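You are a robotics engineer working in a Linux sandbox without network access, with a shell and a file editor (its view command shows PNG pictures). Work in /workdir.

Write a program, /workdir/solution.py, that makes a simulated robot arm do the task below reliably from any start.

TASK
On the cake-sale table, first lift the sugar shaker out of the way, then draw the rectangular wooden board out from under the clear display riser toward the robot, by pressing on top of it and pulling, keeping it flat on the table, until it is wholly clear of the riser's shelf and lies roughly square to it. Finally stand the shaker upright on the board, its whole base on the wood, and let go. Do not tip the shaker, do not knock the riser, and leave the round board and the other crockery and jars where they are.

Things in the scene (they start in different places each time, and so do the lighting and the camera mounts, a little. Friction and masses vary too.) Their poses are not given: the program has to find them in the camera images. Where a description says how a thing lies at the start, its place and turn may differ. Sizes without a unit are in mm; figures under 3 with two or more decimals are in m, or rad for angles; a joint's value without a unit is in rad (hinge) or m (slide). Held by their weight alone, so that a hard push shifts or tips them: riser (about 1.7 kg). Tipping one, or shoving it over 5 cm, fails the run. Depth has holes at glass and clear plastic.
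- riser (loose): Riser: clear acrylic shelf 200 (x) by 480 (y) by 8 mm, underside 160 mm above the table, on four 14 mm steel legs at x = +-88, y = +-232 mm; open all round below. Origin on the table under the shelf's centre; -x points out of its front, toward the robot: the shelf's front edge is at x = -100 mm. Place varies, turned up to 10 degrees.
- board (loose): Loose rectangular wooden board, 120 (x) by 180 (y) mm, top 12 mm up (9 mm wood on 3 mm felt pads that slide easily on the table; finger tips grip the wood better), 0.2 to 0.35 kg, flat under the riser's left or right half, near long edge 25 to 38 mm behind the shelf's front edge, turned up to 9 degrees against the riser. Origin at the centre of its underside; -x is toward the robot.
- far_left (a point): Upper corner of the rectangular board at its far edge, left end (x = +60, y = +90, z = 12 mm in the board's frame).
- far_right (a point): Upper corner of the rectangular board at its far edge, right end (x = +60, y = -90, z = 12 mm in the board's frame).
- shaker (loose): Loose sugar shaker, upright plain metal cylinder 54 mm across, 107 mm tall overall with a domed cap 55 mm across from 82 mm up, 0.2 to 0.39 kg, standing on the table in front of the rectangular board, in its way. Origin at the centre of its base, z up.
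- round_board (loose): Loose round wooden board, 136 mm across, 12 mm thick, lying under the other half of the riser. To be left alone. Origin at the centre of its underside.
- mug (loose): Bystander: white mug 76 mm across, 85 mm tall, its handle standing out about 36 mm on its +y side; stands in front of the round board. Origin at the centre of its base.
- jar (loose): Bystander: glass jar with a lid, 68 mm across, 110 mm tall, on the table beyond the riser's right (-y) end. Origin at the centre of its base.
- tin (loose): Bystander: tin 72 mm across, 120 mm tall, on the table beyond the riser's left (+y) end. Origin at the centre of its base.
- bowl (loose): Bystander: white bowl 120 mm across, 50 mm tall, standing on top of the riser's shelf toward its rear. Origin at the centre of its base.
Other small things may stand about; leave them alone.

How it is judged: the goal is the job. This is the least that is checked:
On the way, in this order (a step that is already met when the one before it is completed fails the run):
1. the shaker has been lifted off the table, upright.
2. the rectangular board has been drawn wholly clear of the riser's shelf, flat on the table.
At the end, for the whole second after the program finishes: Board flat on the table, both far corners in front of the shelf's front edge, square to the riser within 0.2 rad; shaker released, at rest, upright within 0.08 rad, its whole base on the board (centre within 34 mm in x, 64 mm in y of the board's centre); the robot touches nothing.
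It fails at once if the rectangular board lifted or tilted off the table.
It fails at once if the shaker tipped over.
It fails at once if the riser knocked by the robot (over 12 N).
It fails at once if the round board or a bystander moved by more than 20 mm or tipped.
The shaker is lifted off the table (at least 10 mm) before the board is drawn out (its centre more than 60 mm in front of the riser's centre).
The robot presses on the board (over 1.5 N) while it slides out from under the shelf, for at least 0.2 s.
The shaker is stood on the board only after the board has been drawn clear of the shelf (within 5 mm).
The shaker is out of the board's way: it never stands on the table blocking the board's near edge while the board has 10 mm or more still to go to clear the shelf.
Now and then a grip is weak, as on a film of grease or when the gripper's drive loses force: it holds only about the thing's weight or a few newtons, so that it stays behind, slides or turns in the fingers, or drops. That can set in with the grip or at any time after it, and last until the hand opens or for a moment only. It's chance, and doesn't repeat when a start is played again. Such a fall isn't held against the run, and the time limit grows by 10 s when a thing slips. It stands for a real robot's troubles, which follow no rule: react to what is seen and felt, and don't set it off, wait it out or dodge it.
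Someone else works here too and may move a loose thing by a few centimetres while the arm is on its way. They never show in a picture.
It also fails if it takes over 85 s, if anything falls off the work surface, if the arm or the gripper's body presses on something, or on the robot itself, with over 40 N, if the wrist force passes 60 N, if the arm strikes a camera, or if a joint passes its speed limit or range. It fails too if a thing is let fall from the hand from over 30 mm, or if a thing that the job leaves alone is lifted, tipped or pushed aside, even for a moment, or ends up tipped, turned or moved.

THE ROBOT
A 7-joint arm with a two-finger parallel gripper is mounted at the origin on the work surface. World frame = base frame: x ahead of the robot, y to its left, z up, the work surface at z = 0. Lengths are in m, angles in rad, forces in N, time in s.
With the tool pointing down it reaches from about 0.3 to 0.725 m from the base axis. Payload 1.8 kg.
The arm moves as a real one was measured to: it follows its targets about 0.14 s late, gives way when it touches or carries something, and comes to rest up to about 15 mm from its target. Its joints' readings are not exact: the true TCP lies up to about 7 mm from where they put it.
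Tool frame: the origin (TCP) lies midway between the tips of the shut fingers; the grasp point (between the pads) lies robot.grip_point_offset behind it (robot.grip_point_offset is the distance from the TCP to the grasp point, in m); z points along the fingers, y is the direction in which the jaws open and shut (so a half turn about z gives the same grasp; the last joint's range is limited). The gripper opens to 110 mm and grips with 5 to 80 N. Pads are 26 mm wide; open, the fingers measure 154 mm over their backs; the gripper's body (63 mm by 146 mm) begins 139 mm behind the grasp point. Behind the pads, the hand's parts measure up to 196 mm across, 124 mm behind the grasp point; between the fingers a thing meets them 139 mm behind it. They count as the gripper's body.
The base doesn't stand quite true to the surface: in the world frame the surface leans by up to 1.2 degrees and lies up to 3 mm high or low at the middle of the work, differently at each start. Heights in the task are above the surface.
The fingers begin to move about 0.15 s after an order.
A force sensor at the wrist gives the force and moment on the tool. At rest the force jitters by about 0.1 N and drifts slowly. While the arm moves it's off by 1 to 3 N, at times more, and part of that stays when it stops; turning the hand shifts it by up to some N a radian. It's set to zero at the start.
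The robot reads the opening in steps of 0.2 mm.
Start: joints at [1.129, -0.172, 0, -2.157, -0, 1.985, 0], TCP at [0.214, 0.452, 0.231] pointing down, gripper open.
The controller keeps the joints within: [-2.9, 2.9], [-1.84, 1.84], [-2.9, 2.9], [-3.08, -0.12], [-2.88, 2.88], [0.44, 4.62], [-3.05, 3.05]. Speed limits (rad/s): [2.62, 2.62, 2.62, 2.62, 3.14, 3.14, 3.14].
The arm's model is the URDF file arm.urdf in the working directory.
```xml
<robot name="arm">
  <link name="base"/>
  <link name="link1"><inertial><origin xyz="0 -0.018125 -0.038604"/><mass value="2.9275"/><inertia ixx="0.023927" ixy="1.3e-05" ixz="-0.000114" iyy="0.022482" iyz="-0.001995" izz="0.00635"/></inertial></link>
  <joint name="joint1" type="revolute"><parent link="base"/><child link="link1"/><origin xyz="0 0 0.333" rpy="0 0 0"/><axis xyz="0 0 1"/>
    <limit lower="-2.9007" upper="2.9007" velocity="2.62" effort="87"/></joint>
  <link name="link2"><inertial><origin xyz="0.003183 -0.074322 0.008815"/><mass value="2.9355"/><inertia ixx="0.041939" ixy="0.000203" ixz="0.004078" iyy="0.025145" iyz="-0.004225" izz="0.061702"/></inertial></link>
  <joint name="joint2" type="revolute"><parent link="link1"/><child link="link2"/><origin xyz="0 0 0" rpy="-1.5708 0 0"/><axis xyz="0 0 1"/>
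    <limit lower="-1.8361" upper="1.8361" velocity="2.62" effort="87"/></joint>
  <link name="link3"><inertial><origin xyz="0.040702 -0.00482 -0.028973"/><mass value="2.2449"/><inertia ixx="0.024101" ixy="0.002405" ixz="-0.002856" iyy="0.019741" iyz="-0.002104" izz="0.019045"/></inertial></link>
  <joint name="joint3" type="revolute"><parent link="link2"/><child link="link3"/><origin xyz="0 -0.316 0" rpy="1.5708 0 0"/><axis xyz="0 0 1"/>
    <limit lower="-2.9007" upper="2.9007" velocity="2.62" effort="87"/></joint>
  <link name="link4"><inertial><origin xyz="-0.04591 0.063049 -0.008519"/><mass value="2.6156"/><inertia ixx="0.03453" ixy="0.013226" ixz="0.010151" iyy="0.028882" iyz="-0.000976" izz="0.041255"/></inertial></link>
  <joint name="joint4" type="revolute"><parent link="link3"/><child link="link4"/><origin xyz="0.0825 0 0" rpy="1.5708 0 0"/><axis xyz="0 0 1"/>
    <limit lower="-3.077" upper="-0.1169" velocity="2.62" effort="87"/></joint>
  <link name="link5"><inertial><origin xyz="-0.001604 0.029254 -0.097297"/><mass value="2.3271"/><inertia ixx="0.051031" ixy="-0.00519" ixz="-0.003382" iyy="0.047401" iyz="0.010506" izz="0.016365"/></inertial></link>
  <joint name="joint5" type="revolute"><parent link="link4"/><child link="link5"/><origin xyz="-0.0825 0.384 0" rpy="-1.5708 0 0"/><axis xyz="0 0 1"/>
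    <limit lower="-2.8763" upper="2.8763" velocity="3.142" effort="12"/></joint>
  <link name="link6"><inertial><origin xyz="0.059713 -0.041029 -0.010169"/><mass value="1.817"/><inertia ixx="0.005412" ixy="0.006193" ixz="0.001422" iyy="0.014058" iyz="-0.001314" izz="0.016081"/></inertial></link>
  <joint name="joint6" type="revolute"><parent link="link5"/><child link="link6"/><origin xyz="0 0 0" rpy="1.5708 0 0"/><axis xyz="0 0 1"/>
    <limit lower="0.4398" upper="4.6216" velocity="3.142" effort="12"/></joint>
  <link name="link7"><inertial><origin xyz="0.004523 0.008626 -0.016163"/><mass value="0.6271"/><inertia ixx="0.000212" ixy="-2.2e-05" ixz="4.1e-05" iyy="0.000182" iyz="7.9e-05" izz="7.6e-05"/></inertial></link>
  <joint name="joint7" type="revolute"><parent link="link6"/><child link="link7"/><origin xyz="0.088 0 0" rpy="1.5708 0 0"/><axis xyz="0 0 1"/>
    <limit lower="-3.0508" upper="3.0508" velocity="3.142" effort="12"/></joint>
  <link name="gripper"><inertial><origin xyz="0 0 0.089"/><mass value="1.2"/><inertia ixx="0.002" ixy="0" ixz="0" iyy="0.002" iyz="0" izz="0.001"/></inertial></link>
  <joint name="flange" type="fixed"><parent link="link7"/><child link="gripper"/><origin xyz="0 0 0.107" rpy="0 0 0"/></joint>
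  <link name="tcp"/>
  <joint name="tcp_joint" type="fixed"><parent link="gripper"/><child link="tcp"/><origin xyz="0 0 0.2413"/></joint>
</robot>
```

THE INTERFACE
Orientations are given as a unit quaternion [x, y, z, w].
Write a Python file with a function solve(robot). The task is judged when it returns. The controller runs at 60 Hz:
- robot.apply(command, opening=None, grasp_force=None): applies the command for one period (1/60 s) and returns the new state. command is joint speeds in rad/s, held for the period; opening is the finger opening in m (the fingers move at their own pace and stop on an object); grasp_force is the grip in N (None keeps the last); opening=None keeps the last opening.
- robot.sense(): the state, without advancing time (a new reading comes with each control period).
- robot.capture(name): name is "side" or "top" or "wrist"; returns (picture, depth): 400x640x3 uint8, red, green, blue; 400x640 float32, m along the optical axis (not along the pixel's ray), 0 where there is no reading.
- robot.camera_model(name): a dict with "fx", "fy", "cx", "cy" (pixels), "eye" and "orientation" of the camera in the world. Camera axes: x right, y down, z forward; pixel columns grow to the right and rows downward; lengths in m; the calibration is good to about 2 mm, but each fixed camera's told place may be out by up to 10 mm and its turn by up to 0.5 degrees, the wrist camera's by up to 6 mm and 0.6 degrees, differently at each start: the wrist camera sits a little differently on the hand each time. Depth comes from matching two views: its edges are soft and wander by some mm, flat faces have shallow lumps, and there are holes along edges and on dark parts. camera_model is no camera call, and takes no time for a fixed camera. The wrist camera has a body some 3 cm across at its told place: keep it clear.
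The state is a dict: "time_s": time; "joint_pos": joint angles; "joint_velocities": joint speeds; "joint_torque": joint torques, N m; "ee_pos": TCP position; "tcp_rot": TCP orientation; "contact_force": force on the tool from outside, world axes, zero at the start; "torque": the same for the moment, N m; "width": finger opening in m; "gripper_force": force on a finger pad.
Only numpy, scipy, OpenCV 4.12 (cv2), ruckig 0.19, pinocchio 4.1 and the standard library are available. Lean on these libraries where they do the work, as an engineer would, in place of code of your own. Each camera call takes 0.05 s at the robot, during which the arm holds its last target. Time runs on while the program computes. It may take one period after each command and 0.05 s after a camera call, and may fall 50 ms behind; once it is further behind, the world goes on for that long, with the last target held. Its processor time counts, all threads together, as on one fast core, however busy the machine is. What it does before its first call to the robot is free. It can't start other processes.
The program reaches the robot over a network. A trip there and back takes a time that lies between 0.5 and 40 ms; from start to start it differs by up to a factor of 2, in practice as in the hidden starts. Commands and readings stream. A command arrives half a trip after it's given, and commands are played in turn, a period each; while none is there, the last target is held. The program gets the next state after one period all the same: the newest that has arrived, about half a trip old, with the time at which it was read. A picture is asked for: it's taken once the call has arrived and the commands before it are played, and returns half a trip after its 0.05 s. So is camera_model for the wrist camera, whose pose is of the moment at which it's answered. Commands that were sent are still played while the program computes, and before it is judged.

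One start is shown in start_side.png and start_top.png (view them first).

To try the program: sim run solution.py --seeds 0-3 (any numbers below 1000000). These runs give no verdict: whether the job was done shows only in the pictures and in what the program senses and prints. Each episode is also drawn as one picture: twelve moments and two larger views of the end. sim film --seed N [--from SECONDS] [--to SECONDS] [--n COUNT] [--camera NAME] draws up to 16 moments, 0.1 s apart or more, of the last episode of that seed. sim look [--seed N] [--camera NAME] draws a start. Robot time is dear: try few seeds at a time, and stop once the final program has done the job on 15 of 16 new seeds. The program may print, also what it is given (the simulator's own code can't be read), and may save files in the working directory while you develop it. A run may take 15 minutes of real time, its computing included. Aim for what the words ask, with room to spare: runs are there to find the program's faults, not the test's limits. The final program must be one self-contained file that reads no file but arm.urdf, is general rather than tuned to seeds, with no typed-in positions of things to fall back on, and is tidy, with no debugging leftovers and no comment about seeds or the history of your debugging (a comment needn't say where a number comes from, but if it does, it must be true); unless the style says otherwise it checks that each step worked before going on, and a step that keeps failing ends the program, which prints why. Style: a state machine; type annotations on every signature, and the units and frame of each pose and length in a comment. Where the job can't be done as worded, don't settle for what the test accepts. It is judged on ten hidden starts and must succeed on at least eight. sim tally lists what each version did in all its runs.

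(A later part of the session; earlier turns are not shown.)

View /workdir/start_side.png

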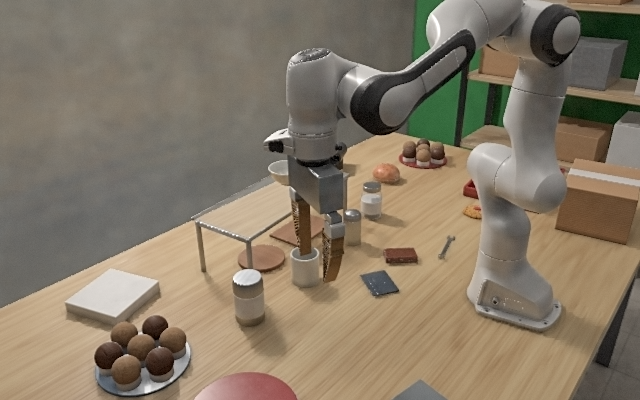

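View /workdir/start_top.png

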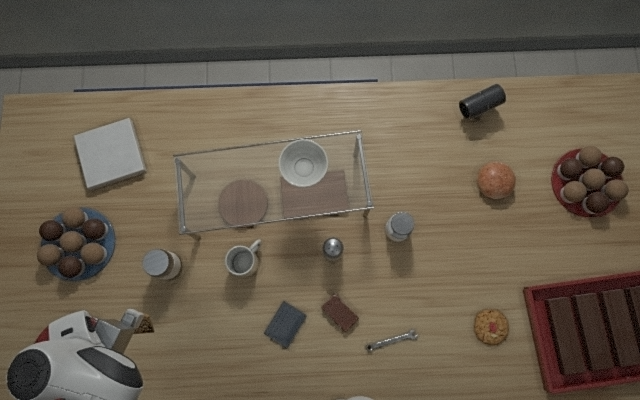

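```bash
cd /workdir; cat > solution.py <<'E'
"""Park the shaker, draw the board out from under the riser, stand the shaker on the board.

Units are m, rad, s and N throughout. Frames:
  world  the robot's base frame; a "height" is measured up from the table plane.
  riser  on the table under the shelf's centre, -x out of its front.
  board  at the board's centre, x along its short side.
  tool   at the TCP, z along the fingers, y along the jaws, +x toward the wrist camera.
A hand pose is [x, y, z, yaw, tilt]: the TCP (m, world), the heading of the tool's x axis
(rad, world) and how far the fingers swing from straight down toward that heading (rad).
"""

from collections import Counter, deque
from collections.abc import Callable
from enum import Enum, auto
from itertools import product
from typing import Any, NamedTuple

import cv2
import numpy as np
import pinocchio as pin
import ruckig
from scipy import ndimage, optimize
from scipy.spatial.transform import Rotation

Array = np.ndarray
Box = tuple[Array, Array]  # lowest and highest corner, m, tool frame

# The things, m.
SHELF_HALF = np.array([0.100, 0.240])  # riser frame
SHELF_FRONT = -0.100  # x of the front edge, riser frame
SHELF_UNDERSIDE, SHELF_TOP = 0.160, 0.168  # heights
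BOARD_HALF = np.array([0.060, 0.090])  # board frame
BOARD_TOP = 0.012  # height
SHAKER_RADIUS, SHAKER_HEIGHT = 0.0275, 0.107

# The robot.
PERIOD = 1 / 60  # s
ARM_LAG = 0.16  # s, from a command to the reading that shows it
JOINT_SPEED = 1.8  # rad/s, cap on every joint
WRIST_OFFSET = np.array([-0.088, 0.0, -0.3483])  # wrist centre, m, tool frame
WRIST_MIN_RADIUS = 0.225  # m from the base axis; any nearer and the elbow folds to its limit
OPEN = 0.110  # m, jaw opening
FINGER_HALF_WIDTH = 0.012  # m along tool x, near the tip
GRIP_FORCE = 45.0  # N

# The plan.
SURVEY_HEIGHT = 0.38  # m, TCP height for the overview
HOVER_HEIGHT = 0.155  # m, TCP height that clears the crockery
GRASP_DEPTH = 0.065  # m, TCP below the shaker's top
SLIP_LIMIT = 0.008  # m, shift of the shaker's top in the tool frame that counts as a slip
PARK_OFFSET = 0.20  # m along riser y, least distance of the parking place from the board's lane
PRESS_FORCE = 8.0  # N
PULL_SPEED = 0.05  # m/s, mean over a stroke
MAX_STROKE = 0.10  # m, longest pull between two looks
GAP_WANTED, GAP_LEAST = 0.028, 0.010  # m, from the board's far corners to the shelf's edge
SQUARE_WITHIN = 0.10  # rad, board against riser
MAX_FAILURES = 4  # of any one step


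class StepFailed(Exception):
    """A step did not have its effect; the message says why."""


# ---------------------------------------------------------------- geometry


class Frame(NamedTuple):
    """A frame lying in the table plane."""

    xy: Array  # origin, m, world
    yaw: float  # rad, world

    def axes(self) -> Array:
        cos, sin = np.cos(self.yaw), np.sin(self.yaw)
        return np.array([[cos, -sin], [sin, cos]])

    def to_world(self, local: Array) -> Array:
        return local @ self.axes().T + self.xy

    def to_local(self, world: Array) -> Array:
        return (world[..., :2] - self.xy) @ self.axes()


def corners(low: Array, high: Array) -> Array:
    """All corners of an axis-aligned rectangle or box."""
    return np.array(list(product(*zip(low, high))))


def box_distance(points: Array, half: Array) -> Array:
    """Signed distance (m, negative inside) of points from a box centred on their origin."""
    beyond = np.abs(points) - half
    return np.linalg.norm(np.maximum(beyond, 0), axis=-1) + np.minimum(beyond.max(axis=-1), 0)


def tool_placement(pose: Array) -> pin.SE3:
    """The tool frame in the world for a hand pose."""
    return pin.SE3(pin.rpy.rpyToMatrix(np.pi, -pose[4], pose[3]), np.array(pose[:3]))


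def reachable(pose: Array) -> bool:
    """Whether a hand pose keeps the wrist far enough from the base."""
    return bool(np.linalg.norm(tool_placement(pose).act(WRIST_OFFSET)[:2]) >= WRIST_MIN_RADIUS)


def hand_boxes(opening: float, loaded: bool = False) -> list[Box]:
    """Boxes around the hand at a jaw opening (m), and around the shaker if it is held."""
    jaw = opening / 2
    boxes = [
        ((-0.013, -jaw - 0.012, -0.045), (0.013, jaw + 0.012, 0.0)),  # finger tips
        ((-0.015, -jaw - 0.025, -0.120), (0.015, jaw + 0.025, -0.045)),  # fingers
        ((-0.032, -0.098, -0.245), (0.032, 0.098, -0.130)),  # finger mounts and body
        ((0.032, -0.025, -0.245), (0.098, 0.035, -0.198)),  # camera
    ]
    if loaded:
        base = SHAKER_HEIGHT - GRASP_DEPTH
        boxes.append(((-SHAKER_RADIUS, -0.02, -GRASP_DEPTH), (SHAKER_RADIUS, 0.02, base)))
    return [(np.array(low), np.array(high)) for low, high in boxes]


def clearance(pose: Array, boxes: list[Box], obstacles: Array) -> float:
    """Least distance (m) of the hand's boxes at a pose from obstacle points (m, world)."""
    near = obstacles[np.linalg.norm(obstacles[:, :2] - pose[:2], axis=1) < 0.15 + 0.2 * pose[4]]
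    local = (near - pose[:3]) @ tool_placement(pose).rotation
    return min(box_distance(local - (low + high) / 2, (high - low) / 2).min(initial=1.0)
               for low, high in boxes)


# ---------------------------------------------------------------- motion


class Arm:
    """Follows hand poses, with an integral trim against the arm's friction and sag."""

    def __init__(self, robot: Any) -> None:
        self.model = pin.buildModelFromUrdf("arm.urdf")
        self.data = self.model.createData()
        self.tcp = self.model.getFrameId("tcp")
        self.robot = robot
        self.state = robot.sense()
        self.joints = np.array(self.state["joint_pos"])  # commanded, rad
        tool = self.tool()
        yaw = np.arctan2(tool.rotation[1, 0], tool.rotation[0, 0])
        self.pose = np.r_[tool.translation, yaw, 0.0]  # hand pose asked for
        self.expected = self.pose.copy()  # the same after the arm's lag
        self.trim = np.zeros(6)  # added to the pose: m and rotation vector in rad, world
        self.opening = OPEN  # m
        self.forces = deque([self.state["contact_force"]], maxlen=20)  # N, world

    def tool(self) -> pin.SE3:
        """The measured tool frame in the world."""
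        rotation = Rotation.from_quat(self.state["tcp_rot"]).as_matrix()
        return pin.SE3(rotation, np.array(self.state["ee_pos"]))

    def force(self, samples: int = 4) -> Array:
        """Mean of the latest wrist force readings, N, world."""
        return np.mean(list(self.forces)[-samples:], axis=0)

    def error(self, pose: Array) -> Array:
        """From the measured tool frame to a hand pose: m and rotation vector in rad, world."""
        goal, tool = tool_placement(pose), self.tool()
        return np.r_[goal.translation - tool.translation, pin.log3(goal.rotation @ tool.rotation.T)]

    def solve_joints(self, position: Array, rotation: Array) -> Array:
        """Joints (rad) near the commanded ones for a tool frame (m, world), elbow kept upright."""
        joints = self.joints.copy()
        for _ in range(2):
            jacobian = pin.computeFrameJacobian(
                self.model, self.data, joints, self.tcp, pin.LOCAL_WORLD_ALIGNED)
            pin.framesForwardKinematics(self.model, self.data, joints)
            tool = self.data.oMf[self.tcp]
            error = np.r_[position - tool.translation, pin.log3(rotation @ tool.rotation.T)]
            posture = -joints * [0, 0, 0.01, 0, 0.005, 0, 0]
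            damped = jacobian @ jacobian.T + 1e-4 * np.eye(6)
            joints += posture + jacobian.T @ np.linalg.solve(damped, error - jacobian @ posture)
            joints = np.clip(joints, self.model.lowerPositionLimit + 0.05,
                             self.model.upperPositionLimit - 0.05)
        return joints

    def step(self, pose: Array, pressing: bool = False) -> None:
        """Command a hand pose for one period. While pressing, the height is not trimmed."""
        behind = np.linalg.norm((pose - self.expected) * [1, 1, 1, 0.1, 0.2])  # m
        gain = 3.0 / (1 + (behind / 0.02) ** 2)  # 1/s; fades out during fast moves
        self.trim += gain * PERIOD * self.error(self.expected) * [1, 1, not pressing, 1, 1, 1]
        self.trim = np.clip(self.trim, [-0.025] * 3 + [-0.08] * 3, [0.025] * 3 + [0.08] * 3)
        goal = tool_placement(pose)
        joints = self.solve_joints(goal.translation + self.trim[:3],
                                   pin.exp3(self.trim[3:]) @ goal.rotation)
        speeds = (joints - self.joints) / PERIOD
        speeds /= max(1.0, np.abs(speeds).max() / JOINT_SPEED)
        self.joints += speeds * PERIOD
        self.pose = pose.copy()
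        self.read(self.robot.apply(speeds, self.opening, GRIP_FORCE))

    def read(self, state: dict[str, Any]) -> None:
        """Take in a new state of the robot."""
        elapsed = state["time_s"] - self.state["time_s"]
        self.expected += (self.pose - self.expected) * (1 - np.exp(-elapsed / ARM_LAG))
        self.state = state
        self.forces.append(state["contact_force"])

    def hold(self, seconds: float, pressing: bool = False) -> None:
        for _ in range(round(seconds / PERIOD)):
            self.step(self.pose, pressing)

    def settle(self, within: float = 0.002) -> None:
        """Wait, for a second at most, until the TCP is within a distance (m) of its goal."""
        self.hold(0.15)
        for _ in range(50):
            if np.linalg.norm(self.error(self.pose) * [1, 1, 1, 0.1, 0.1, 0.02]) < within:
                return
            self.step(self.pose)

    def move(self, *poses: Array, speed: float = 0.4, max_force: float = 14.0,
             watch: Callable[[], None] | None = None) -> None:
        """Move through hand poses at a speed (m/s), rounding the corners between them.

        Backs off and fails if the wrist force changes by max_force (N).
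        watch is called four times a second and stops the move by raising.
        """
        generator = ruckig.Ruckig(5, PERIOD)
        now, out = ruckig.InputParameter(5), ruckig.OutputParameter(5)
        now.synchronization = ruckig.Synchronization.Phase
        now.current_position = self.pose.tolist()
        now.max_velocity = [speed] * 3 + [1.4, 0.7]
        now.max_acceleration = [min(1.2, 4 * speed)] * 3 + [4.0, 2.5]
        now.max_jerk = [8.0] * 3 + [30.0, 20.0]
        unloaded = self.force(20)
        trail = deque([self.pose], maxlen=30)
        ticks = 0
        for goal in poses:
            now.target_position = goal.tolist()
            moving = True
            while moving:
                moving = generator.update(now, out) == ruckig.Result.Working
                out.pass_to_input(now)
                self.step(np.array(out.new_position))
                trail.append(self.pose)
                if np.linalg.norm(self.force() - unloaded) > max_force:
                    for pose in list(trail)[::-2]:
                        self.step(pose)
                    raise StepFailed("the hand touched something on its way")
                ticks += 1
                if watch is not None and ticks % 15 == 0:
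                    watch()
                if goal is not poses[-1] and np.abs(goal - self.pose).max() < 0.012:
                    break

    def press(self, pose: Array, unloaded: Array, force: float) -> float:
        """One period at a pose, its height adjusted toward a downward force (N).

        unloaded is the wrist reading (N, world) in free air. Returns the adjustment, m.
        """
        excess = self.force()[2] - unloaded[2] - force
        rise = float(np.clip(0.0025 * excess, -0.02, 0.03)) * PERIOD
        self.step(pose + [0, 0, rise, 0, 0], pressing=True)
        return rise

    def touch_down(self, unloaded: Array, force: float, lowest: float) -> bool:
        """Sink until a force (N) is felt; False if the TCP gets to z = lowest (m, world) first."""
        while self.state["ee_pos"][2] > lowest and self.pose[2] > lowest - 0.03:
            self.press(self.pose, unloaded, force + 3.0)
            if self.force(8)[2] - unloaded[2] > force:
                return True
        return False


# ---------------------------------------------------------------- perception


def pixel_rays(camera: dict[str, Any], shape: tuple[int, ...]) -> Array:
    """The ray of each pixel at unit depth, camera frame."""
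    rows, cols = np.indices(shape)
    return np.dstack([(cols - camera["cx"]) / camera["fx"], (rows - camera["cy"]) / camera["fy"],
                      np.ones(shape)])


def camera_placement(camera: dict[str, Any]) -> pin.SE3:
    """The camera frame in the world."""
    return pin.SE3(Rotation.from_quat(camera["orientation"]).as_matrix(), np.array(camera["eye"]))


def grow(mask: Array, pixels: int) -> Array:
    return cv2.dilate(mask.astype(np.uint8), np.ones((2 * pixels + 1,) * 2, np.uint8)) > 0


class View:
    """A depth image as points (m, world) with their heights (m) over the table seen in it."""

    def __init__(self, depth: Array, camera: dict[str, Any], eye: pin.SE3) -> None:
        self.camera, self.eye = camera, eye
        self.rays = pixel_rays(camera, depth.shape) @ eye.rotation.T  # world
        self.points = self.rays * depth[..., None] + eye.translation
        self.valid = depth > 0
        self.plane = self.fit_table()  # z = plane @ [x, y, 1], m, world
        self.height = self.points[..., 2] - self.table_z(self.points)

    def fit_table(self) -> Array:
        points = self.points[::4, ::4][self.valid[::4, ::4]]
        points = points[np.abs(points[:, 2]) < 0.04]
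        if len(points) < 100:
            raise StepFailed("the table is not in view")
        design = np.c_[points[:, :2], np.ones(len(points))]
        picks = np.random.default_rng(0).integers(len(points), size=(60, 4))
        planes = (np.linalg.pinv(design[picks]) @ points[picks, 2:])[..., 0]
        above = points[:, 2] - planes @ design.T
        # Points below a plane count against it, so that the board's top can't pass for the table.
        plane = planes[np.argmax((np.abs(above) < 0.002).sum(1) - (above < -0.005).sum(1))]
        for _ in range(4):
            flat = np.abs(points[:, 2] - design @ plane) < 0.004
            plane = np.linalg.lstsq(design[flat], points[flat, 2], rcond=None)[0]
        return plane

    def table_z(self, points: Array) -> Array:
        """z of the table (m, world) under points (m, world)."""
        return points[..., :2] @ self.plane[:2] + self.plane[2]

    def silhouette(self, points: Array, margin: int) -> Array:
        """Pixels covered by the hull of points (m, world), with a margin in pixels."""
        local = (points - self.eye.translation) @ self.eye.rotation
        pixels = (local[:, :2] / np.maximum(local[:, 2:], 0.01)
                  * [self.camera["fx"], self.camera["fy"]] + [self.camera["cx"], self.camera["cy"]])
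        mask = np.zeros(self.valid.shape, np.uint8)
        cv2.fillConvexPoly(mask, cv2.convexHull(pixels.round().astype(np.int32)), 1)
        return grow(mask, margin)

    def prism(self, outline: Array, top: float) -> Array:
        """Pixels covered by a thing with an outline (m, world) and a height (m)."""
        base = np.c_[outline, self.table_z(outline)]
        return self.silhouette(np.r_[base, base + [0, 0, top]], 3)


class WristCamera:
    """Half-size wrist depth views without the fingers, the mount corrected by the fingers."""

    def __init__(self, arm: Arm) -> None:
        self.arm = arm
        told = arm.robot.camera_model("wrist")
        self.camera = {key: told[key] / 2 for key in ("fx", "fy", "cx", "cy")}
        self.mount = arm.tool().actInv(camera_placement(told))  # camera in the tool frame

    def depth(self) -> Array:
        depth = self.arm.robot.capture("wrist")[1]
        self.arm.read(self.arm.robot.sense())
        return cv2.medianBlur(depth, 3)[::2, ::2]

    def calibrate(self) -> None:
        """Shift the mount so that the open fingers appear where they are."""
        depth = self.depth()
        seen = (pixel_rays(self.camera, depth.shape) * depth[..., None])[depth > 0]
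        x, y, z = (seen @ self.mount.rotation.T + self.mount.translation).T  # m, tool frame
        faces = []  # per finger: x of the face toward the camera, y of the pad
        for side in (1, -1):
            finger = (np.abs(z + 0.03) < 0.02) & (np.abs(x) < 0.03) & (np.abs(side * y - 0.06) < 0.025)
            if finger.sum() < 50:
                raise StepFailed("the wrist camera does not see the open fingers")
            faces.append([np.percentile(x[finger], 85), side * np.percentile(side * y[finger], 15)])
        self.mount.translation -= np.r_[np.mean(faces, axis=0) - [FINGER_HALF_WIDTH, 0], 0]

    def look(self) -> View:
        depth = self.depth()
        tool = self.arm.tool()
        view = View(depth, self.camera, tool * self.mount)
        jaw = self.arm.state["width"] / 2
        tip = corners(np.array([-0.013, jaw, 0.0]), np.array([0.013, jaw + 0.004, 0.0]))
        root = corners(np.array([-0.013, jaw, -0.11]), np.array([0.014, jaw + 0.030, -0.11]))
        mount = corners(np.array([-0.016, jaw, -0.15]), np.array([0.018, jaw + 0.046, -0.105]))
        for part, side in product((np.r_[tip, root], mount), (1, -1)):
            view.valid &= ~view.silhouette((part * [1, side, 1]) @ tool.rotation.T + tool.translation, 6)
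        return view


def find_riser(view: View) -> Frame:
    """The riser, from the rectangular hole that its clear shelf leaves in the top view."""
    holes = cv2.morphologyEx((~view.valid).astype(np.uint8), cv2.MORPH_OPEN, np.ones((7, 7), np.uint8))
    for contour in cv2.findContours(holes, cv2.RETR_EXTERNAL, cv2.CHAIN_APPROX_NONE)[0]:
        rays, eye = view.rays[contour[:, 0, 1], contour[:, 0, 0]], view.eye.translation
        depth = (view.table_z(eye) + SHELF_TOP - eye[2]) / (rays[:, 2] - rays[:, :2] @ view.plane[:2])
        outline = eye[:2] + rays[:, :2] * depth[:, None]
        centre, size, degrees = cv2.minAreaRect(outline.astype(np.float32))
        if np.all(np.abs(np.sort(size) - 2 * SHELF_HALF) < 0.05):
            return Frame(np.array(centre), np.radians((degrees + 45) % 90 - 45))
    raise StepFailed("the riser's shelf is not in the top view")


def refine_riser(view: View, riser: Frame) -> Frame:
    """The riser, moved onto the shelf's front edge if a wrist view shows enough of that."""
    rim = riser.to_local(view.points[view.valid & (np.abs(view.height - SHELF_TOP) < 0.012)])
    rim = rim[(np.abs(rim[:, 0] - SHELF_FRONT) < 0.05) & (np.abs(rim[:, 1]) < SHELF_HALF[1] - 0.04)]
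    if len(rim) < 100 or np.ptp(rim[:, 1]) < 0.15:
        return riser
    dx, dy, x, y = cv2.fitLine((rim * 1000).astype(np.float32), cv2.DIST_HUBER, 0, 0.01, 0.001)[:, 0]
    turn = -float(np.arctan(dx / dy))
    if abs(turn) > 0.15:
        return riser
    edge = Frame(riser.to_world(np.array([(x - y * dx / dy) / 1000, 0.0])), riser.yaw + turn)
    return Frame(edge.to_world(np.array([-SHELF_FRONT, 0.0])), edge.yaw)


def find_caps(view: View, least_width: float) -> list[Array]:
    """Top centres (m, world) of round things as tall as the shaker and no wider than its cap."""
    labels, _ = ndimage.label(view.valid & (view.height > SHAKER_HEIGHT - 0.014))
    caps = []
    for label, window in enumerate(ndimage.find_objects(labels), 1):
        points = view.points[window][labels[window] == label]
        if len(points) < 40:
            continue
        top = np.percentile(points[:, 2], 90)
        hull = cv2.convexHull((points[points[:, 2] > top - 0.009, :2] * 1000).astype(np.float32))
        moments = cv2.moments(hull)
        width = 2 * np.sqrt(moments["m00"] / np.pi) / 1000
        if least_width < width < 2 * SHAKER_RADIUS + 0.005 and np.ptp(hull, axis=0).max() < 70:
            caps.append(np.r_[np.array([moments["m10"], moments["m01"]]) / moments["m00"] / 1000, top])
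    return caps


def find_shaker(view: View, near: Array, within: float) -> Array | None:
    """The shaker's top centre (m, world), if it is within a distance (m) of a place (m, world)."""
    caps = [cap for cap in find_caps(view, 0.025) if np.linalg.norm(cap[:2] - near[:2]) < within]
    return min(caps, key=lambda cap: np.linalg.norm(cap[:2] - near[:2]), default=None)


def find_board(view: View, guess: Frame, within: float) -> Frame | None:
    """The board, by fitting its outline to the steps in height within a distance (m) of a guess."""
    top = view.valid & (np.abs(view.height - BOARD_TOP) < BOARD_TOP / 2)
    table = view.valid & (view.height <= BOARD_TOP / 2)
    edge = guess.to_local(view.points[top & grow(table, 1) & ~grow(~(top | table), 2)])
    edge = edge[box_distance(edge, BOARD_HALF) < within + 0.02]
    if len(edge) < 60:
        return None
    edge = edge[::len(edge) // 150 + 1]

    def on_board(fit: Array) -> Array:
        return Frame(fit[:2], fit[2]).to_local(edge)

    def misfit(fit: Array) -> Array:
        return box_distance(on_board(fit), BOARD_HALF)

    steps = np.arange(-within, within + 1e-6, 0.0075)
    shifts = np.array(list(product(steps, steps)))
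    starts = []
    for turn in np.linspace(-3 * within, 3 * within, 5):
        turned = Frame(np.zeros(2), turn)
        distance = box_distance(turned.to_local(edge) - shifts[:, None], BOARD_HALF)
        cost = np.abs(np.clip(distance, -0.016, 0.008)).sum(axis=1)
        starts.append((cost.min(), *turned.to_world(shifts[cost.argmin()]), turn))
    fit = optimize.least_squares(misfit, min(starts)[1:], loss="cauchy", f_scale=0.0015,
                                 x_scale=[1, 1, 10], max_nfev=15).x
    fitted = on_board(fit)[np.abs(misfit(fit)) < 0.004]
    on_end = np.argmax(np.abs(fitted) - BOARD_HALF, axis=1) == 1
    if on_end.sum() < 3 or (~on_end).sum() < 15 or np.ptp(fitted[:, 1]) < 0.12:
        return None
    if np.mean(misfit(fit) < -0.008) > 0.1:
        return None
    return Frame(guess.to_world(fit[:2]), guess.yaw + fit[2])


class HeightMap:
    """Heights (m) of the things to be left alone, on a world grid; NaN where not yet seen."""

    CELL = 0.005  # m
    ORIGIN = np.array([0.10, -0.70])  # m, world

    def __init__(self) -> None:
        self.heights = np.full((150, 280), np.nan)
        self.centres = np.dstack(np.indices(self.heights.shape)) * self.CELL + self.ORIGIN

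    def cells(self, points: Array) -> tuple[Array, Array]:
        index = np.rint((points[..., :2] - self.ORIGIN) / self.CELL).astype(int)
        index = np.clip(index, 0, np.array(self.heights.shape) - 1)
        return index[..., 0], index[..., 1]

    def update(self, view: View, pixels: Array) -> None:
        cells = self.cells(view.points[pixels])
        self.heights[cells] = 0.0
        np.maximum.at(self.heights, cells, view.height[pixels])

    def occupied(self) -> Array:
        flat = ndimage.binary_opening(self.heights > 0.0035, np.ones((2, 2)))
        return flat | (self.heights > 0.008)

    def room(self, blocked: Array) -> Array:
        """Distance (m) of each cell from the nearest blocked one."""
        return ndimage.distance_transform_edt(~blocked) * self.CELL

    def obstacles(self, view: View) -> Array:
        """Points (m, world) on the walls of the things, stood on the table of a view."""
        occupied = self.occupied()
        walls = occupied & ~ndimage.binary_erosion(occupied, iterations=2)
        tops = ndimage.maximum_filter(np.nan_to_num(self.heights), 5)[walls]
        tops = np.where(tops > 0.035, np.maximum(tops, 0.09), tops)  # thin rims read too low
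        return columns(self.centres[walls], tops, view)


def columns(places: Array, tops: Array | float, view: View) -> Array:
    """Points (m, world) from heights (m) down to the table, above places (m, world)."""
    heights = np.broadcast_to(tops, len(places))[:, None] - np.arange(0, 0.25, 0.025)
    rows, _ = np.nonzero(heights > 0)
    return np.c_[places[rows], heights[heights > 0] + view.table_z(places[rows])]


def circle(centre: Array, radius: float) -> Array:
    angles = np.linspace(0, 2 * np.pi, 24, endpoint=False)
    return centre[:2] + radius * np.c_[np.cos(angles), np.sin(angles)]


# ---------------------------------------------------------------- the job


class State(Enum):
    LOCATE = auto()
    SURVEY = auto()
    GRASP_SHAKER = auto()
    CARRY_SHAKER = auto()
    RELEASE_SHAKER = auto()
    CHECK_SHAKER = auto()
    CHECK_BOARD = auto()
    PULL_BOARD = auto()
    DONE = auto()


class Job:
    """The state machine: each step returns the next state or raises StepFailed."""

    view: View  # the latest one taken at rest
    riser: Frame
    board: Frame  # until board_seen, only the middle of its half of the riser
    shaker: Array  # top centre, m, world
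    held_at: Array  # the shaker's top centre when gripped, m, tool frame

    def __init__(self, robot: Any) -> None:
        self.arm = Arm(robot)
        self.camera = WristCamera(self.arm)
        self.map = HeightMap()
        self.board_seen = False

    def run(self) -> None:
        steps = {  # state: (its step, the state that follows a failure)
            State.LOCATE: (self.locate, State.LOCATE),
            State.SURVEY: (self.survey, State.SURVEY),
            State.GRASP_SHAKER: (self.grasp_shaker, State.GRASP_SHAKER),
            State.CARRY_SHAKER: (self.carry_shaker, State.RELEASE_SHAKER),
            State.RELEASE_SHAKER: (self.release_shaker, State.RELEASE_SHAKER),
            State.CHECK_SHAKER: (self.check_shaker, State.CHECK_SHAKER),
            State.CHECK_BOARD: (self.check_board, State.CHECK_BOARD),
            State.PULL_BOARD: (self.pull_board, State.CHECK_BOARD),
        }
        failures, visits = Counter(), Counter()
        state = State.LOCATE
        while state is not State.DONE:
            step, recovery = steps[state]
            self.report(state.name)
            visits[state] += 1
            if visits[state] > 3 * MAX_FAILURES:
                self.report(f"giving up: {state.name} keeps coming round without progress")
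                return
            try:
                state = step()
            except StepFailed as failure:
                failures[state] += 1
                self.report(f"{state.name} failed: {failure}")
                if failures[state] >= MAX_FAILURES:
                    self.report(f"giving up: {state.name} keeps failing")
                    return
                state = recovery
        self.report(f"done: board {self.gap() * 1000:.0f} mm clear of the shelf, turned "
                    f"{self.skew():.3f} rad; shaker at "
                    f"{np.round(self.board.to_local(self.shaker) * 1000)} mm on the board")

    def report(self, message: str) -> None:
        print(f"{self.arm.state['time_s']:5.1f} s  {message}")

    # ------------------------------------------------------------ what is known

    def board_corners(self, margin: float = 0.0) -> Array:
        """m, world."""
        return self.board.to_world(corners(-BOARD_HALF - margin, BOARD_HALF + margin))

    def gap(self) -> float:
        """How far (m) the board's farthest corner lies in front of the shelf's edge."""
        return SHELF_FRONT - self.riser.to_local(self.board_corners())[:, 0].max()

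    def skew(self) -> float:
        """The board's turn against the riser, rad."""
        return self.board.yaw - self.riser.yaw

    def board_is_out(self) -> bool:
        return self.gap() >= GAP_LEAST and abs(self.skew()) <= SQUARE_WITHIN

    def off_lane(self, places: Array) -> Array:
        """Sideways distance (m) of places (m, world) from the middle of the board's way out."""
        return np.abs(self.riser.to_local(places)[..., 1] - self.riser.to_local(self.board.xy)[1])

    def shaker_blocks(self) -> bool:
        return bool(self.off_lane(self.shaker) < BOARD_HALF[1] + SHAKER_RADIUS + 0.025)

    def shaker_inset(self) -> float:
        """How far (m) the shaker's axis lies inside the board's outline."""
        return -float(box_distance(self.board.to_local(self.shaker), BOARD_HALF))

    def obstacles(self) -> Array:
        """What an upright hand must keep clear of (m, world); the shelf's edge counts as a wall."""
        edge = self.riser.to_world(np.linspace(-SHELF_HALF, SHELF_HALF * [-1, 1], 60))
        return np.r_[self.map.obstacles(self.view), columns(edge, SHELF_TOP, self.view)]

    def observe(self) -> None:
        """Take a wrist view at rest and correct the riser's place by it."""
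        self.view = self.camera.look()
        self.riser = refine_riser(self.view, self.riser)

    def update_map(self) -> None:
        """Enter the latest view in the map, leaving out the shaker, the board and the shelf."""
        view = self.view
        pixels = view.valid & ~view.prism(circle(self.shaker, SHAKER_RADIUS + 0.006),
                                          self.shaker[2] - view.table_z(self.shaker))
        over_riser = box_distance(self.riser.to_local(view.points), SHELF_HALF) < 0.02
        pixels &= ~grow(view.valid & over_riser & (view.height > SHELF_UNDERSIDE - 0.025), 3)
        vacant = np.linalg.norm(self.map.centres - self.shaker[:2], axis=-1) < SHAKER_RADIUS + 0.01
        if self.board_seen:
            pixels &= ~view.prism(self.board_corners(0.003), BOARD_TOP) | (view.height > 2 * BOARD_TOP)
            vacant |= box_distance(self.board.to_local(self.map.centres), BOARD_HALF) < 0.012
        self.map.heights[vacant] = 0.0
        self.map.update(view, pixels)

    def sight_shaker(self) -> None:
        """Find the standing shaker in the latest view."""
        shaker = find_shaker(self.view, self.shaker, 0.09)
        if shaker is None:
            raise StepFailed("no upright shaker is seen near where it was")
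        self.shaker = shaker

    def sight_board(self) -> bool:
        """Find the board in the latest view; False if too little of it shows."""
        board = find_board(self.view, self.board, 0.06)
        if board is not None:
            self.board, self.board_seen = board, True
        return board is not None

    # ------------------------------------------------------------ planning

    def pose_over(self, place: Array, height: float, yaw: float, tilt: float = 0.0) -> Array:
        """The hand pose with the TCP at a height (m) over a place (m, world)."""
        return np.r_[place[:2], self.view.table_z(place) + height, yaw, tilt]

    def viewpoint(self, place: Array, height: float, tilt: float = 0.0) -> Array:
        """A hand pose square to the riser over a place (m, riser frame), moved out into reach."""
        pose = self.pose_over(self.riser.to_world(place), height, self.riser.yaw, tilt)
        while not reachable(pose):
            pose[:2] += 0.003 * self.riser.axes()[:, 0]
        return pose

    def grasp_pose(self, top: Array) -> Array:
        """The hand pose with most room to open around a shaker whose top is given (m, world)."""
        obstacles, boxes = self.obstacles(), hand_boxes(OPEN)
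        turns = np.linspace(-np.pi / 2, np.pi / 2, 13)
        poses = np.array([[*top[:2], top[2] - GRASP_DEPTH, self.riser.yaw + turn, 0] for turn in turns])
        room = np.array([clearance(pose, boxes, obstacles) for pose in poses])
        best = np.argmax(np.minimum(room, 0.022) - 0.004 * np.abs(turns))
        if room[best] < 0:
            raise StepFailed("there is no room for the fingers around the shaker")
        return poses[best]

    def parking_place(self) -> Array:
        """A free place (m, world) beside the board's lane, with a free way there and back."""
        grid, occupied = self.map, self.map.occupied()
        room = grid.room(occupied)
        tall_room = grid.room(grid.heights > 0.035)
        seen_room = grid.room(ndimage.binary_opening(np.isnan(grid.heights), np.ones((3, 3))))
        radius = np.linalg.norm(grid.centres, axis=-1)
        free = ((room > SHAKER_RADIUS + 0.015) & (seen_room > SHAKER_RADIUS + 0.005)
                & (tall_room > 0.06) & (radius > 0.34) & (radius < 0.66)
                & (self.riser.to_local(grid.centres)[..., 0] < SHELF_FRONT - 0.08)
                & (self.off_lane(grid.centres) > PARK_OFFSET))
        if not free.any():
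            raise StepFailed("there is no free place to stand the shaker")
        places = grid.centres[free]
        cost = 4 * np.maximum(0.115 - tall_room[free], 0) + 4 * np.maximum(0.07 - room[free], 0)
        drawn_out = [SHELF_FRONT - GAP_WANTED - BOARD_HALF[0], self.riser.to_local(self.board.xy)[1]]
        for end in (self.shaker[:2], self.riser.to_world(np.array(drawn_out))):
            way = np.minimum(room, tall_room - 0.025)[grid.cells(np.linspace(places, end, 20))]
            cost += np.linalg.norm(places - end, axis=1) / 2 + 2 * np.maximum(0.055 - way, 0).sum(axis=0)
        return places[np.argmin(cost)]

    def carrying_z(self, goal: Array) -> float:
        """The lowest TCP z (m, world) at which the shaker can be carried straight to a hand pose."""
        obstacles, boxes = self.obstacles(), hand_boxes(2 * SHAKER_RADIUS, loaded=True)
        way = np.linspace(self.arm.pose, goal, 14)
        way[:, 2] = max(self.arm.pose[2] + 0.024, goal[2] + 0.018)
        for _ in range(12):
            room = [clearance(pose, boxes, obstacles) for pose in way]
            if min(room) >= min(0.012, room[0], room[-1]) - 0.002:
                return way[0, 2]
            way[:, 2] += 0.012
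        raise StepFailed("there is no free way to carry the shaker")

    def plan_stroke(self) -> Array:
        """Where (m, riser frame) the next stroke is to leave the board's centre."""
        start = self.riser.to_local(self.board.xy)
        things = np.r_[self.map.centres[self.map.occupied()], circle(self.shaker, SHAKER_RADIUS)]
        things = self.riser.to_local(things[self.off_lane(things) < 0.16])
        things = things[(things[:, 0] > SHELF_FRONT - 0.25) & (things[:, 0] < start[0] + 0.08)]
        plans = []
        for gap, drift in product(np.linspace(GAP_LEAST + 0.006, GAP_WANTED, 3),
                                  np.linspace(-0.036, 0.036, 13)):
            length = max(start[0] - (SHELF_FRONT - gap - BOARD_HALF[0]), 0.2 * abs(self.skew()), 0.01)
            stroke = length if length < MAX_STROKE + 0.02 else min(MAX_STROKE, length / 2)
            room = []
            for pulled in np.linspace(0, length, 11)[1:]:
                share = min(pulled / stroke, 1.0)
                board = Frame(start + [-pulled, drift * share], self.skew() * (1 - share))
                room.append(box_distance(board.to_local(things), BOARD_HALF).min(initial=1.0))
            cost = (np.sum(np.maximum(0.022 - np.array(room), 0) ** 2)
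                    + 0.1 * drift ** 2 + (GAP_WANTED - gap) ** 2)
            plans.append((cost, min(room), stroke, drift))
        _, least_room, stroke, drift = min(plans)
        if least_room < -0.003:
            raise StepFailed("something lies in the board's way")
        return start + [-stroke, drift]

    def pressing_pose(self, contact: Array, turn: float) -> Array:
        """The hand pose with the shut tips' lower edge on the board at a point (m, riser frame).

        The hand is turned against the riser (rad), and leans back just enough to clear the shelf.
        """
        depth, headroom = contact[0] - SHELF_FRONT, SHELF_UNDERSIDE - BOARD_TOP
        keep_off = FINGER_HALF_WIDTH + 0.032 + 0.075 * abs(turn) + 0.022  # tip, body, its turn, spare
        tilt = max(np.arctan2(depth, headroom) + np.arcsin(keep_off / np.hypot(depth, headroom)), 0.05)
        pose = self.pose_over(self.riser.to_world(contact), BOARD_TOP, self.riser.yaw + turn, tilt)
        pose[:3] += FINGER_HALF_WIDTH * tool_placement(pose).rotation[:, 0]
        return pose

    def stroke_poses(self, contact: Array, goal: Array, count: int) -> list[Array]:
        """Hand poses pressing a point (m, board frame) as the board goes to a goal (m, riser frame)."""
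        start, end = self.riser.to_local(self.board.to_world(contact)), goal + contact
        shares = (1 - np.cos(np.linspace(0, np.pi, count))) / 2
        return [self.pressing_pose(start + (end - start) * s, -self.skew() * s) for s in shares]

    def choose_contact(self, goal: Array) -> Array:
        """Where to press (m, board frame): toward the end that lags, as far as the hand has room."""
        centre = self.riser.to_local(self.board.xy)
        along = np.clip(SHELF_FRONT - 0.03 - centre[0], 0.025 - BOARD_HALF[0], -0.012)
        across = np.clip(-0.02 * self.skew() / (centre[0] - goal[0]), -0.04, 0.04)
        obstacles = np.r_[self.map.obstacles(self.view),
                          columns(circle(self.shaker, SHAKER_RADIUS), SHAKER_HEIGHT, self.view)]
        for offset in sorted(np.r_[across, np.linspace(-0.03, 0.03, 7)], key=lambda y: abs(y - across)):
            contact = np.array([along, offset])
            if all(clearance(pose, hand_boxes(0.0), obstacles) > 0.006
                   for pose in self.stroke_poses(contact, goal, 6)):
                return contact
        raise StepFailed("there is no room for the hand over the board")

    # ------------------------------------------------------------ shared moves

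    def travel(self, goal: Array, *then: Array) -> None:
        """Go straight up to hover height if lower, across to a hand pose, and on through others."""
        above = self.pose_over(self.arm.pose, HOVER_HEIGHT, self.arm.pose[3])
        place = self.riser.to_local(above)
        above[:2] = self.riser.to_world(np.minimum(place, [SHELF_FRONT - 0.04, np.inf]))
        rise = [above] if self.arm.pose[2] < above[2] - 0.01 else []
        self.arm.move(*rise, goal, *then)
        self.arm.settle(0.004)

    def open_hand(self) -> None:
        """Open gradually, so that a shaker between the fingers settles on its base."""
        self.arm.opening = self.arm.state["width"]
        for _ in range(90):
            if self.arm.state["width"] > OPEN - 0.015:
                self.arm.opening = OPEN
                return
            self.arm.opening = min(OPEN, self.arm.opening + 0.08 * PERIOD)
            self.arm.step(self.arm.pose, pressing=True)
        raise StepFailed("the hand does not open")

    def shaker_in_hand(self) -> Array:
        """Look for the shaker's top centre between the fingers; m, tool frame."""
        view = self.camera.look()
        shaker = find_shaker(view, self.arm.tool().translation, 0.06)
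        if shaker is None:
            raise StepFailed("the shaker is not between the fingers")
        self.shaker = shaker
        return self.arm.tool().actInv(shaker)

    def watch_approach(self) -> None:
        if np.linalg.norm(self.shaker_in_hand()[:2]) > 0.016:
            raise StepFailed("the shaker has moved")

    def watch_grip(self) -> None:
        slip = np.linalg.norm(self.shaker_in_hand() - self.held_at)
        if slip > SLIP_LIMIT:
            raise StepFailed(f"the shaker slipped by {slip * 1000:.0f} mm in the fingers")

    def drag(self, poses: list[Array], contact: Array, unloaded: Array) -> None:
        """Follow hand poses while pressing on a point of the board (m, board frame)."""
        arm = self.arm
        sunk = arm.pose[2] - poses[0][2]  # m, world z
        for tick, pose in enumerate(poses + [poses[-1]] * 18, 1):
            sunk += arm.press(pose + [0, 0, sunk, 0, 0], unloaded, PRESS_FORCE)
            if np.linalg.norm((arm.force(8) - unloaded)[:2]) > 1.4 * PRESS_FORCE:
                raise StepFailed("the board is caught on something")
            if tick % 15 == 0:
                view = self.camera.look()
                tips = arm.tool().act(np.array([-FINGER_HALF_WIDTH, 0.0, 0.0]))
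                guess = Frame(Frame(tips[:2], self.board.yaw).to_world(-contact), self.board.yaw)
                self.board = find_board(view, guess, 0.0225) or guess
                if self.board.to_local(tips)[0] < 0.012 - BOARD_HALF[0]:
                    raise StepFailed("the finger tips slide on the board")

    # ------------------------------------------------------------ the steps

    def locate(self) -> State:
        """Find the riser and the shaker from above; the board lies behind the shaker."""
        camera = self.arm.robot.camera_model("top")
        depth = cv2.medianBlur(self.arm.robot.capture("top")[1], 3)
        self.view = View(depth, camera, camera_placement(camera))
        self.riser = find_riser(self.view)
        in_front = [cap for cap in find_caps(self.view, 0.03) if box_distance(
            self.riser.to_local(cap) - [SHELF_FRONT - 0.1, 0], np.array([0.1, SHELF_HALF[1]])) < 0]
        if len(in_front) != 1:
            raise StepFailed(f"{len(in_front)} things like the shaker stand in front of the riser")
        self.shaker = in_front[0]
        side = np.sign(self.riser.to_local(self.shaker)[1])
        self.board = Frame(self.riser.to_world(SHELF_HALF * [0, 0.45 * side]), self.riser.yaw)
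        self.camera.calibrate()
        return State.SURVEY

    def survey(self) -> State:
        """Map the table in front of the riser with the wrist camera."""
        lane = self.riser.to_local(self.board.xy)[1]
        self.arm.opening = 0.0
        self.travel(self.viewpoint(np.array([SHELF_FRONT - 0.145, lane]), SURVEY_HEIGHT))
        self.observe()
        self.sight_shaker()
        self.update_map()
        return State.GRASP_SHAKER

    def grasp_shaker(self) -> State:
        """Line up over the shaker, go down around it and close."""
        arm = self.arm
        if arm.pose[2] < self.shaker[2] and np.linalg.norm(arm.pose[:2] - self.shaker[:2]) < OPEN / 2:
            self.open_hand()
        arm.opening = OPEN
        grasp = self.grasp_pose(self.shaker)
        for _ in range(4):
            self.travel(self.pose_over(grasp, HOVER_HEIGHT, grasp[3]))
            self.open_hand()
            self.observe()
            self.sight_shaker()
            self.update_map()
            grasp = self.grasp_pose(self.shaker)
            if np.linalg.norm(grasp[:2] - arm.pose[:2]) < 0.008 and abs(grasp[3] - arm.pose[3]) < 0.3:
                break
        else:
            raise StepFailed("the hand does not line up over the shaker")
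        arm.move(grasp, speed=0.12, max_force=7.0, watch=self.watch_approach)
        arm.settle()
        offset = np.linalg.norm(self.shaker_in_hand()[:2])
        if offset > 0.016:
            raise StepFailed("the shaker has moved")
        if offset > 0.003:
            arm.move(np.r_[self.shaker[:2], grasp[2:]], speed=0.05)
            arm.settle()
        arm.opening = 2 * SHAKER_RADIUS + 0.012
        arm.hold(0.25)
        for arm.opening in np.linspace(arm.opening, 2 * SHAKER_RADIUS - 0.006, 18):
            arm.step(arm.pose)
        arm.opening = 0.0
        arm.hold(0.35, pressing=True)
        if abs(arm.state["width"] - 2 * SHAKER_RADIUS) > 0.008:
            raise StepFailed(f"the fingers closed to {arm.state['width'] * 1000:.0f} mm")
        self.held_at = self.shaker_in_hand()
        return State.CARRY_SHAKER

    def carry_shaker(self) -> State:
        """Lift the shaker and carry it low: over the board if that is out, else out of its way."""
        arm = self.arm
        onto_board = self.board_is_out()
        place, support = (self.board.xy, BOARD_TOP) if onto_board else (self.parking_place(), 0.0)
        goal = self.grasp_pose(np.r_[place, self.view.table_z(place) + support + SHAKER_HEIGHT])
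        goal[2] = self.carrying_z(goal)
        arm.move(np.r_[arm.pose[:2], goal[2], arm.pose[3:]], speed=0.08, watch=self.watch_grip)
        arm.settle(0.005)
        self.watch_grip()
        if self.shaker[2] - self.view.table_z(self.shaker) < SHAKER_HEIGHT + 0.012:
            raise StepFailed("the shaker did not come off the table")
        arm.move(goal, speed=0.13, watch=self.watch_grip)
        arm.settle(0.004)
        self.observe()
        if onto_board and self.sight_board():
            if not self.board_is_out() or np.linalg.norm(self.board.xy - place) > 0.012:
                return State.CARRY_SHAKER
        return State.RELEASE_SHAKER

    def release_shaker(self) -> State:
        """Lower the shaker until it stands, never astride the board's edge, and let go."""
        arm = self.arm
        if self.board_seen and -SHAKER_RADIUS < self.shaker_inset() < SHAKER_RADIUS * 0.7:
            inner = BOARD_HALF - SHAKER_RADIUS - 0.01
            place = self.board.to_world(np.clip(self.board.to_local(self.shaker), -inner, inner))
            if self.shaker[2] - self.view.table_z(self.shaker) > SHAKER_HEIGHT + BOARD_TOP * 0.7:
                arm.move(arm.pose + np.r_[place - self.shaker[:2], 0, 0, 0], speed=0.05)
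        arm.hold(0.2)
        stands_at = self.view.table_z(arm.pose) + SHAKER_HEIGHT - GRASP_DEPTH  # TCP z, m, world
        if self.shaker_inset() > 0:
            stands_at += BOARD_TOP
        if not arm.touch_down(arm.force(12), 5.0, stands_at - 0.008):
            self.report("the shaker is down but was not felt to land")
        self.open_hand()
        return State.CHECK_SHAKER

    def check_shaker(self) -> State:
        """Rise, see where the shaker stands and decide what is still to do."""
        self.travel(self.pose_over(self.arm.pose, HOVER_HEIGHT + 0.01, self.arm.pose[3]))
        self.observe()
        self.sight_shaker()
        if self.board_seen and not self.sight_board() and self.shaker_inset() > 0:
            raise StepFailed("the board is not seen under the shaker")
        self.update_map()
        if self.board_is_out():
            return State.DONE if self.shaker_inset() > SHAKER_RADIUS + 0.008 else State.GRASP_SHAKER
        return State.GRASP_SHAKER if self.shaker_blocks() else State.CHECK_BOARD

    def check_board(self) -> State:
        """Look at the board: from above once it is out, else from low down under the shelf's edge."""
        centre = self.riser.to_local(self.board.xy)
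        above = self.viewpoint(np.array([SHELF_FRONT - 0.10, centre[1]]), HOVER_HEIGHT)
        self.arm.opening = 0.0
        if self.gap() > -0.03:
            self.travel(above)
        else:
            tilt = np.interp(self.gap(), [-0.12, -0.07], [0.52, 0.25])
            low = self.viewpoint(np.array([SHELF_FRONT - 0.045, centre[1]]), 0.036, tilt)
            if self.arm.pose[2] > above[2] - 0.05:
                self.travel(above, low)
            else:
                self.arm.move(low)
                self.arm.settle(0.004)
        self.observe()
        if not self.sight_board():
            raise StepFailed("the rectangular board is not seen")
        self.update_map()
        return State.GRASP_SHAKER if self.board_is_out() or self.shaker_blocks() else State.PULL_BOARD

    def pull_board(self) -> State:
        """Press the shut finger tips on the board, draw it one stroke and lift them off."""
        arm = self.arm
        goal = self.plan_stroke()
        contact = self.choose_contact(goal)
        length = np.linalg.norm(goal - self.riser.to_local(self.board.xy))
        poses = self.stroke_poses(contact, goal, round(max(length / PULL_SPEED, 0.8) / PERIOD))
        arm.move(poses[0] + [0, 0, 0.014, 0, 0.04], speed=0.15, max_force=8.0)
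        arm.settle()
        board = find_board(self.camera.look(), self.board, 0.06)
        if board is not None and np.linalg.norm(board.xy - self.board.xy) > 0.009:
            self.board = board
            raise StepFailed("the board has moved")
        unloaded = arm.force(12)
        try:
            if not arm.touch_down(unloaded, 0.7 * PRESS_FORCE, poses[0][2] - 0.009):
                raise StepFailed("the finger tips did not meet the board")
            self.drag(poses, contact, unloaded)
        finally:
            lifted = np.r_[arm.pose[:2], arm.state["ee_pos"][2] + 0.016, arm.pose[3:]]
            arm.move(lifted, speed=0.1, max_force=25.0)
            arm.hold(0.2)
        return State.CHECK_BOARD


def solve(robot: Any) -> None:
    cv2.setNumThreads(1)
    Job(robot).run()
E
cat > tail.py <<'E'

# ---- development recorder
import pickle as _pk, traceback as _tb
class _Rec:
    def __init__(s,r): s.r=r; s.log=[]; s.caps=[]; s.job=None; s.ev=[]
    def sense(s): return s.r.sense()
    def camera_model(s,n): return s.r.camera_model(n)
    def apply(s,*a):
        st=s.r.apply(*a); s.log.append((st,s.job.arm.pose.copy(),s.job.arm.trim.copy())); return st
    def capture(s,n):
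        o=s.r.capture(n); s.caps.append((n,o[0],o[1],s.r.sense())); return o
_fb=find_board
def solve(robot):
    global find_board
    cv2.setNumThreads(1)
    r=_Rec(robot); j=Job(r); r.job=j
    tag='%.0f'%(robot.camera_model('top')['eye'][0]*1e5); print('tag',tag)
    def fb(v,g,w):
        b=_fb(v,g,w); m='board %s'%(None if b is None else (np.round(j.riser.to_local(b.xy)*1e3),round(float(b.yaw-j.riser.yaw),3)),)
        r.ev.append((j.arm.state['time_s'],m+' w=%.2f riser %s %.3f'%(w,np.round(j.riser.xy*1e3),j.riser.yaw)))
        if w>.05: print('        ',m)
        return b
    find_board=fb
    def wrap(n,show):
        f=getattr(j,n)
        def g(*a):
            o=f(*a); m='%s %s'%(n,np.round(np.array(o)*1e3,1)); r.ev.append((j.arm.state['time_s'],m))
            if show: print('        ',m)
            return o
        setattr(j,n,g)
    for n in ('plan_stroke','choose_contact','carrying_z'): wrap(n,True)
    for n in ('shaker_in_hand','grasp_pose','parking_place'): wrap(n,False)
    rep=j.report
    def report(m):
        r.ev.append((j.arm.state['time_s'],m))
        if not m.isupper(): rep(m)
    j.report=report
    try: j.run()
    except Exception: print(_tb.format_exc())
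    finally: _pk.dump(dict(log=r.log,caps=r.caps,ev=r.ev,map=j.map.heights,mount=j.camera.mount.homogeneous,cam=j.camera.camera),open(f'data/r{tag}.pkl','wb'))
E
cat > dev.sh <<'E'
cat solution.py tail.py > dev.py; sim run dev.py --seeds $1
E
cat > kin.py <<'E'
from solution import *
np.set_printoptions(precision=2,suppress=True,linewidth=170)
class Fake:
    def __init__(s):
        s.m=pin.buildModelFromUrdf('arm.urdf');s.d=s.m.createData();s.q=np.array([1.129,-.172,0,-2.157,0,1.985,0]);s.c=s.q.copy();s.t=0;s.Q=[];s.V=[]
    def sense(s):
        pin.framesForwardKinematics(s.m,s.d,s.q);T=s.d.oMf[s.m.getFrameId('tcp')]
        return dict(time_s=s.t,joint_pos=s.q.copy(),ee_pos=T.translation.copy(),tcp_rot=Rotation.from_matrix(T.rotation).as_quat(),contact_force=np.zeros(3))
    def apply(s,v,o,f):
        s.c+=v/60;s.q+=(s.c-s.q)*.1;s.t+=1/60;s.Q.append(s.q.copy());s.V.append(v);return s.sense()
class V: table_z=staticmethod(lambda p:0.)
for x,y,a,side in product((.57,.72),(0,.14),(-.17,.17),(1,-1)):
    f=Fake();j=Job.__new__(Job);j.arm=Arm(f);j.view=V;j.riser=Frame(np.array([x,y]),a);j.board=Frame(j.riser.to_world(np.array([-.005,.11*side])),a)
    j.travel(j.viewpoint(np.array([-.245,.11*side]),.38));f.Q=[];f.V=[]
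    low=j.viewpoint(np.array([-.145,.11*side]),.036,.52)
    j.travel(j.viewpoint(np.array([-.2,.11*side]),.155),low)
    P=j.stroke_poses(np.array([-.035,0]),np.array([-.188,.11*side]),220);j.arm.move(P[0],speed=.15);j.arm.settle();e=0
    for p in P: j.arm.step(p);e=np.maximum(e,abs(j.arm.error(j.arm.expected)))
    Q=np.array(f.Q);print(x,y,a,side,'s=%.0f'%((j.riser.to_local(low)[0]+.1)*1e3),Q.min(0),Q.max(0),'%.2f'%np.abs(f.V).max(),(e*1e3).round())
E
python3 kin.py
```

```text
0.57 0 -0.17 1 s=-45 [-0.22 -0.56 -0.16 -2.86 -2.29  1.57  0.48] [ 0.62  0.17  0.48 -2.12  0.02  2.99  2.66] 1.80 [18. 12.  4. 39. 79. 11.]
0.57 0 -0.17 -1 s=15 [-0.31 -0.8  -0.37 -2.98 -0.3   1.47 -0.03] [ 0.35  0.41  0.06 -2.24 -0.04  4.12  0.25] 1.80 [ 5.  5.  1. 14. 26.  4.]
0.57 0 0.17 1 s=15 [-0.13 -0.76 -0.24 -2.99 -0.26  1.5  -0.14] [ 0.58  0.42  0.35 -2.24  0.24  4.13  0.23] 1.80 [2. 3. 1. 8. 9. 3.]
0.57 0 0.17 -1 s=-45 [ 0.02 -1.04 -1.95 -2.95 -0.29  1.52 -1.65] [ 1.69 -0.05 -0.41 -2.11  1.04  3.79 -0.27] 1.80 [ 7.  6.  4. 18. 22.  6.]
0.57 0.14 -0.17 1 s=-45 [ 0.41 -0.33 -0.09 -2.59 -1.85  1.61  0.82] [ 0.79  0.28  0.16 -1.93 -0.02  2.81  2.48] 1.80 [2. 2. 1. 6. 4. 3.]
0.57 0.14 -0.17 -1 s=-0 [-1.84 -1.4  -0.22 -3.   -1.81  1.5   0.47] [ 0.54 -0.33  1.95 -2.24 -0.12  4.57  2.29] 1.80 [ 4.  5.  3.  9. 14.  8.]
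0.57 0.14 0.17 1 s=-45 [-1.58 -1.39 -0.13 -2.94 -1.69  1.57  0.42] [ 0.76 -0.3   1.91 -2.13 -0.06  4.57  2.4 ] 1.80 [ 3.  4.  1. 10.  8.  7.]
0.57 0.14 0.17 -1 s=-21 [-0.73 -0.69 -0.86 -3.   -2.76  1.52 -0.19] [ 0.71  0.47  0.48 -2.18 -0.07  4.09  2.77] 1.80 [ 53. 147. 103. 420. 524. 176.]
0.72 0 -0.17 1 s=-45 [-0.08 -0.13 -0.39 -2.43 -2.17  1.6   0.42] [ 0.55  0.47  0.31 -1.72  0.01  3.06  2.49] 1.80 [3. 4. 1. 8. 6. 5.]
0.72 0 -0.17 -1 s=-45 [-0.15 -0.32 -0.37 -2.71 -0.24  1.6   0.02] [ 0.31  0.53  0.   -1.9  -0.    3.81  0.23] 1.80 [1. 0. 1. 1. 1. 0.]
0.72 0 0.17 1 s=-45 [-0.23 -0.31 -0.3  -2.7  -0.09  1.6  -0.39] [ 0.52  0.54  0.45 -1.9   0.43  3.81  0.05] 1.80 [1. 1. 1. 2. 1. 1.]
0.72 0 0.17 -1 s=-45 [-0.3  -0.14 -0.47 -2.42 -0.07  1.6  -2.44] [ 0.23  0.47  0.13 -1.73  2.16  3.   -0.41] 1.80 [3. 4. 1. 8. 6. 5.]
0.72 0.14 -0.17 1 s=-45 [ 0.3   0.06 -0.59 -2.24 -1.58  1.57  0.64] [ 0.95  0.63  0.16 -1.5   0.02  2.98  2.24] 1.76 [2. 2. 1. 6. 3. 4.]
0.72 0.14 -0.17 -1 s=-45 [-0.39 -0.3  -0.27 -2.6  -2.45  1.61  0.32] [ 0.48  0.38  0.48 -1.9  -0.03  3.1   2.58] 1.80 [14. 10.  4. 29. 62. 13.]
0.72 0.14 0.17 1 s=-45 [-0.12 -0.17 -0.66 -2.5  -2.53  1.61  0.23] [ 0.9   0.47  0.5  -1.77  0.    3.26  2.63] 1.80 [13.  6.  3. 16. 54. 14.]
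0.72 0.14 0.17 -1 s=-45 [-0.08 -0.21 -0.56 -2.53 -0.08  1.6  -2.51] [ 0.58  0.47  0.23 -1.8   2.54  3.2  -0.13] 1.80 [16. 12.  5. 32. 70. 18.]
```

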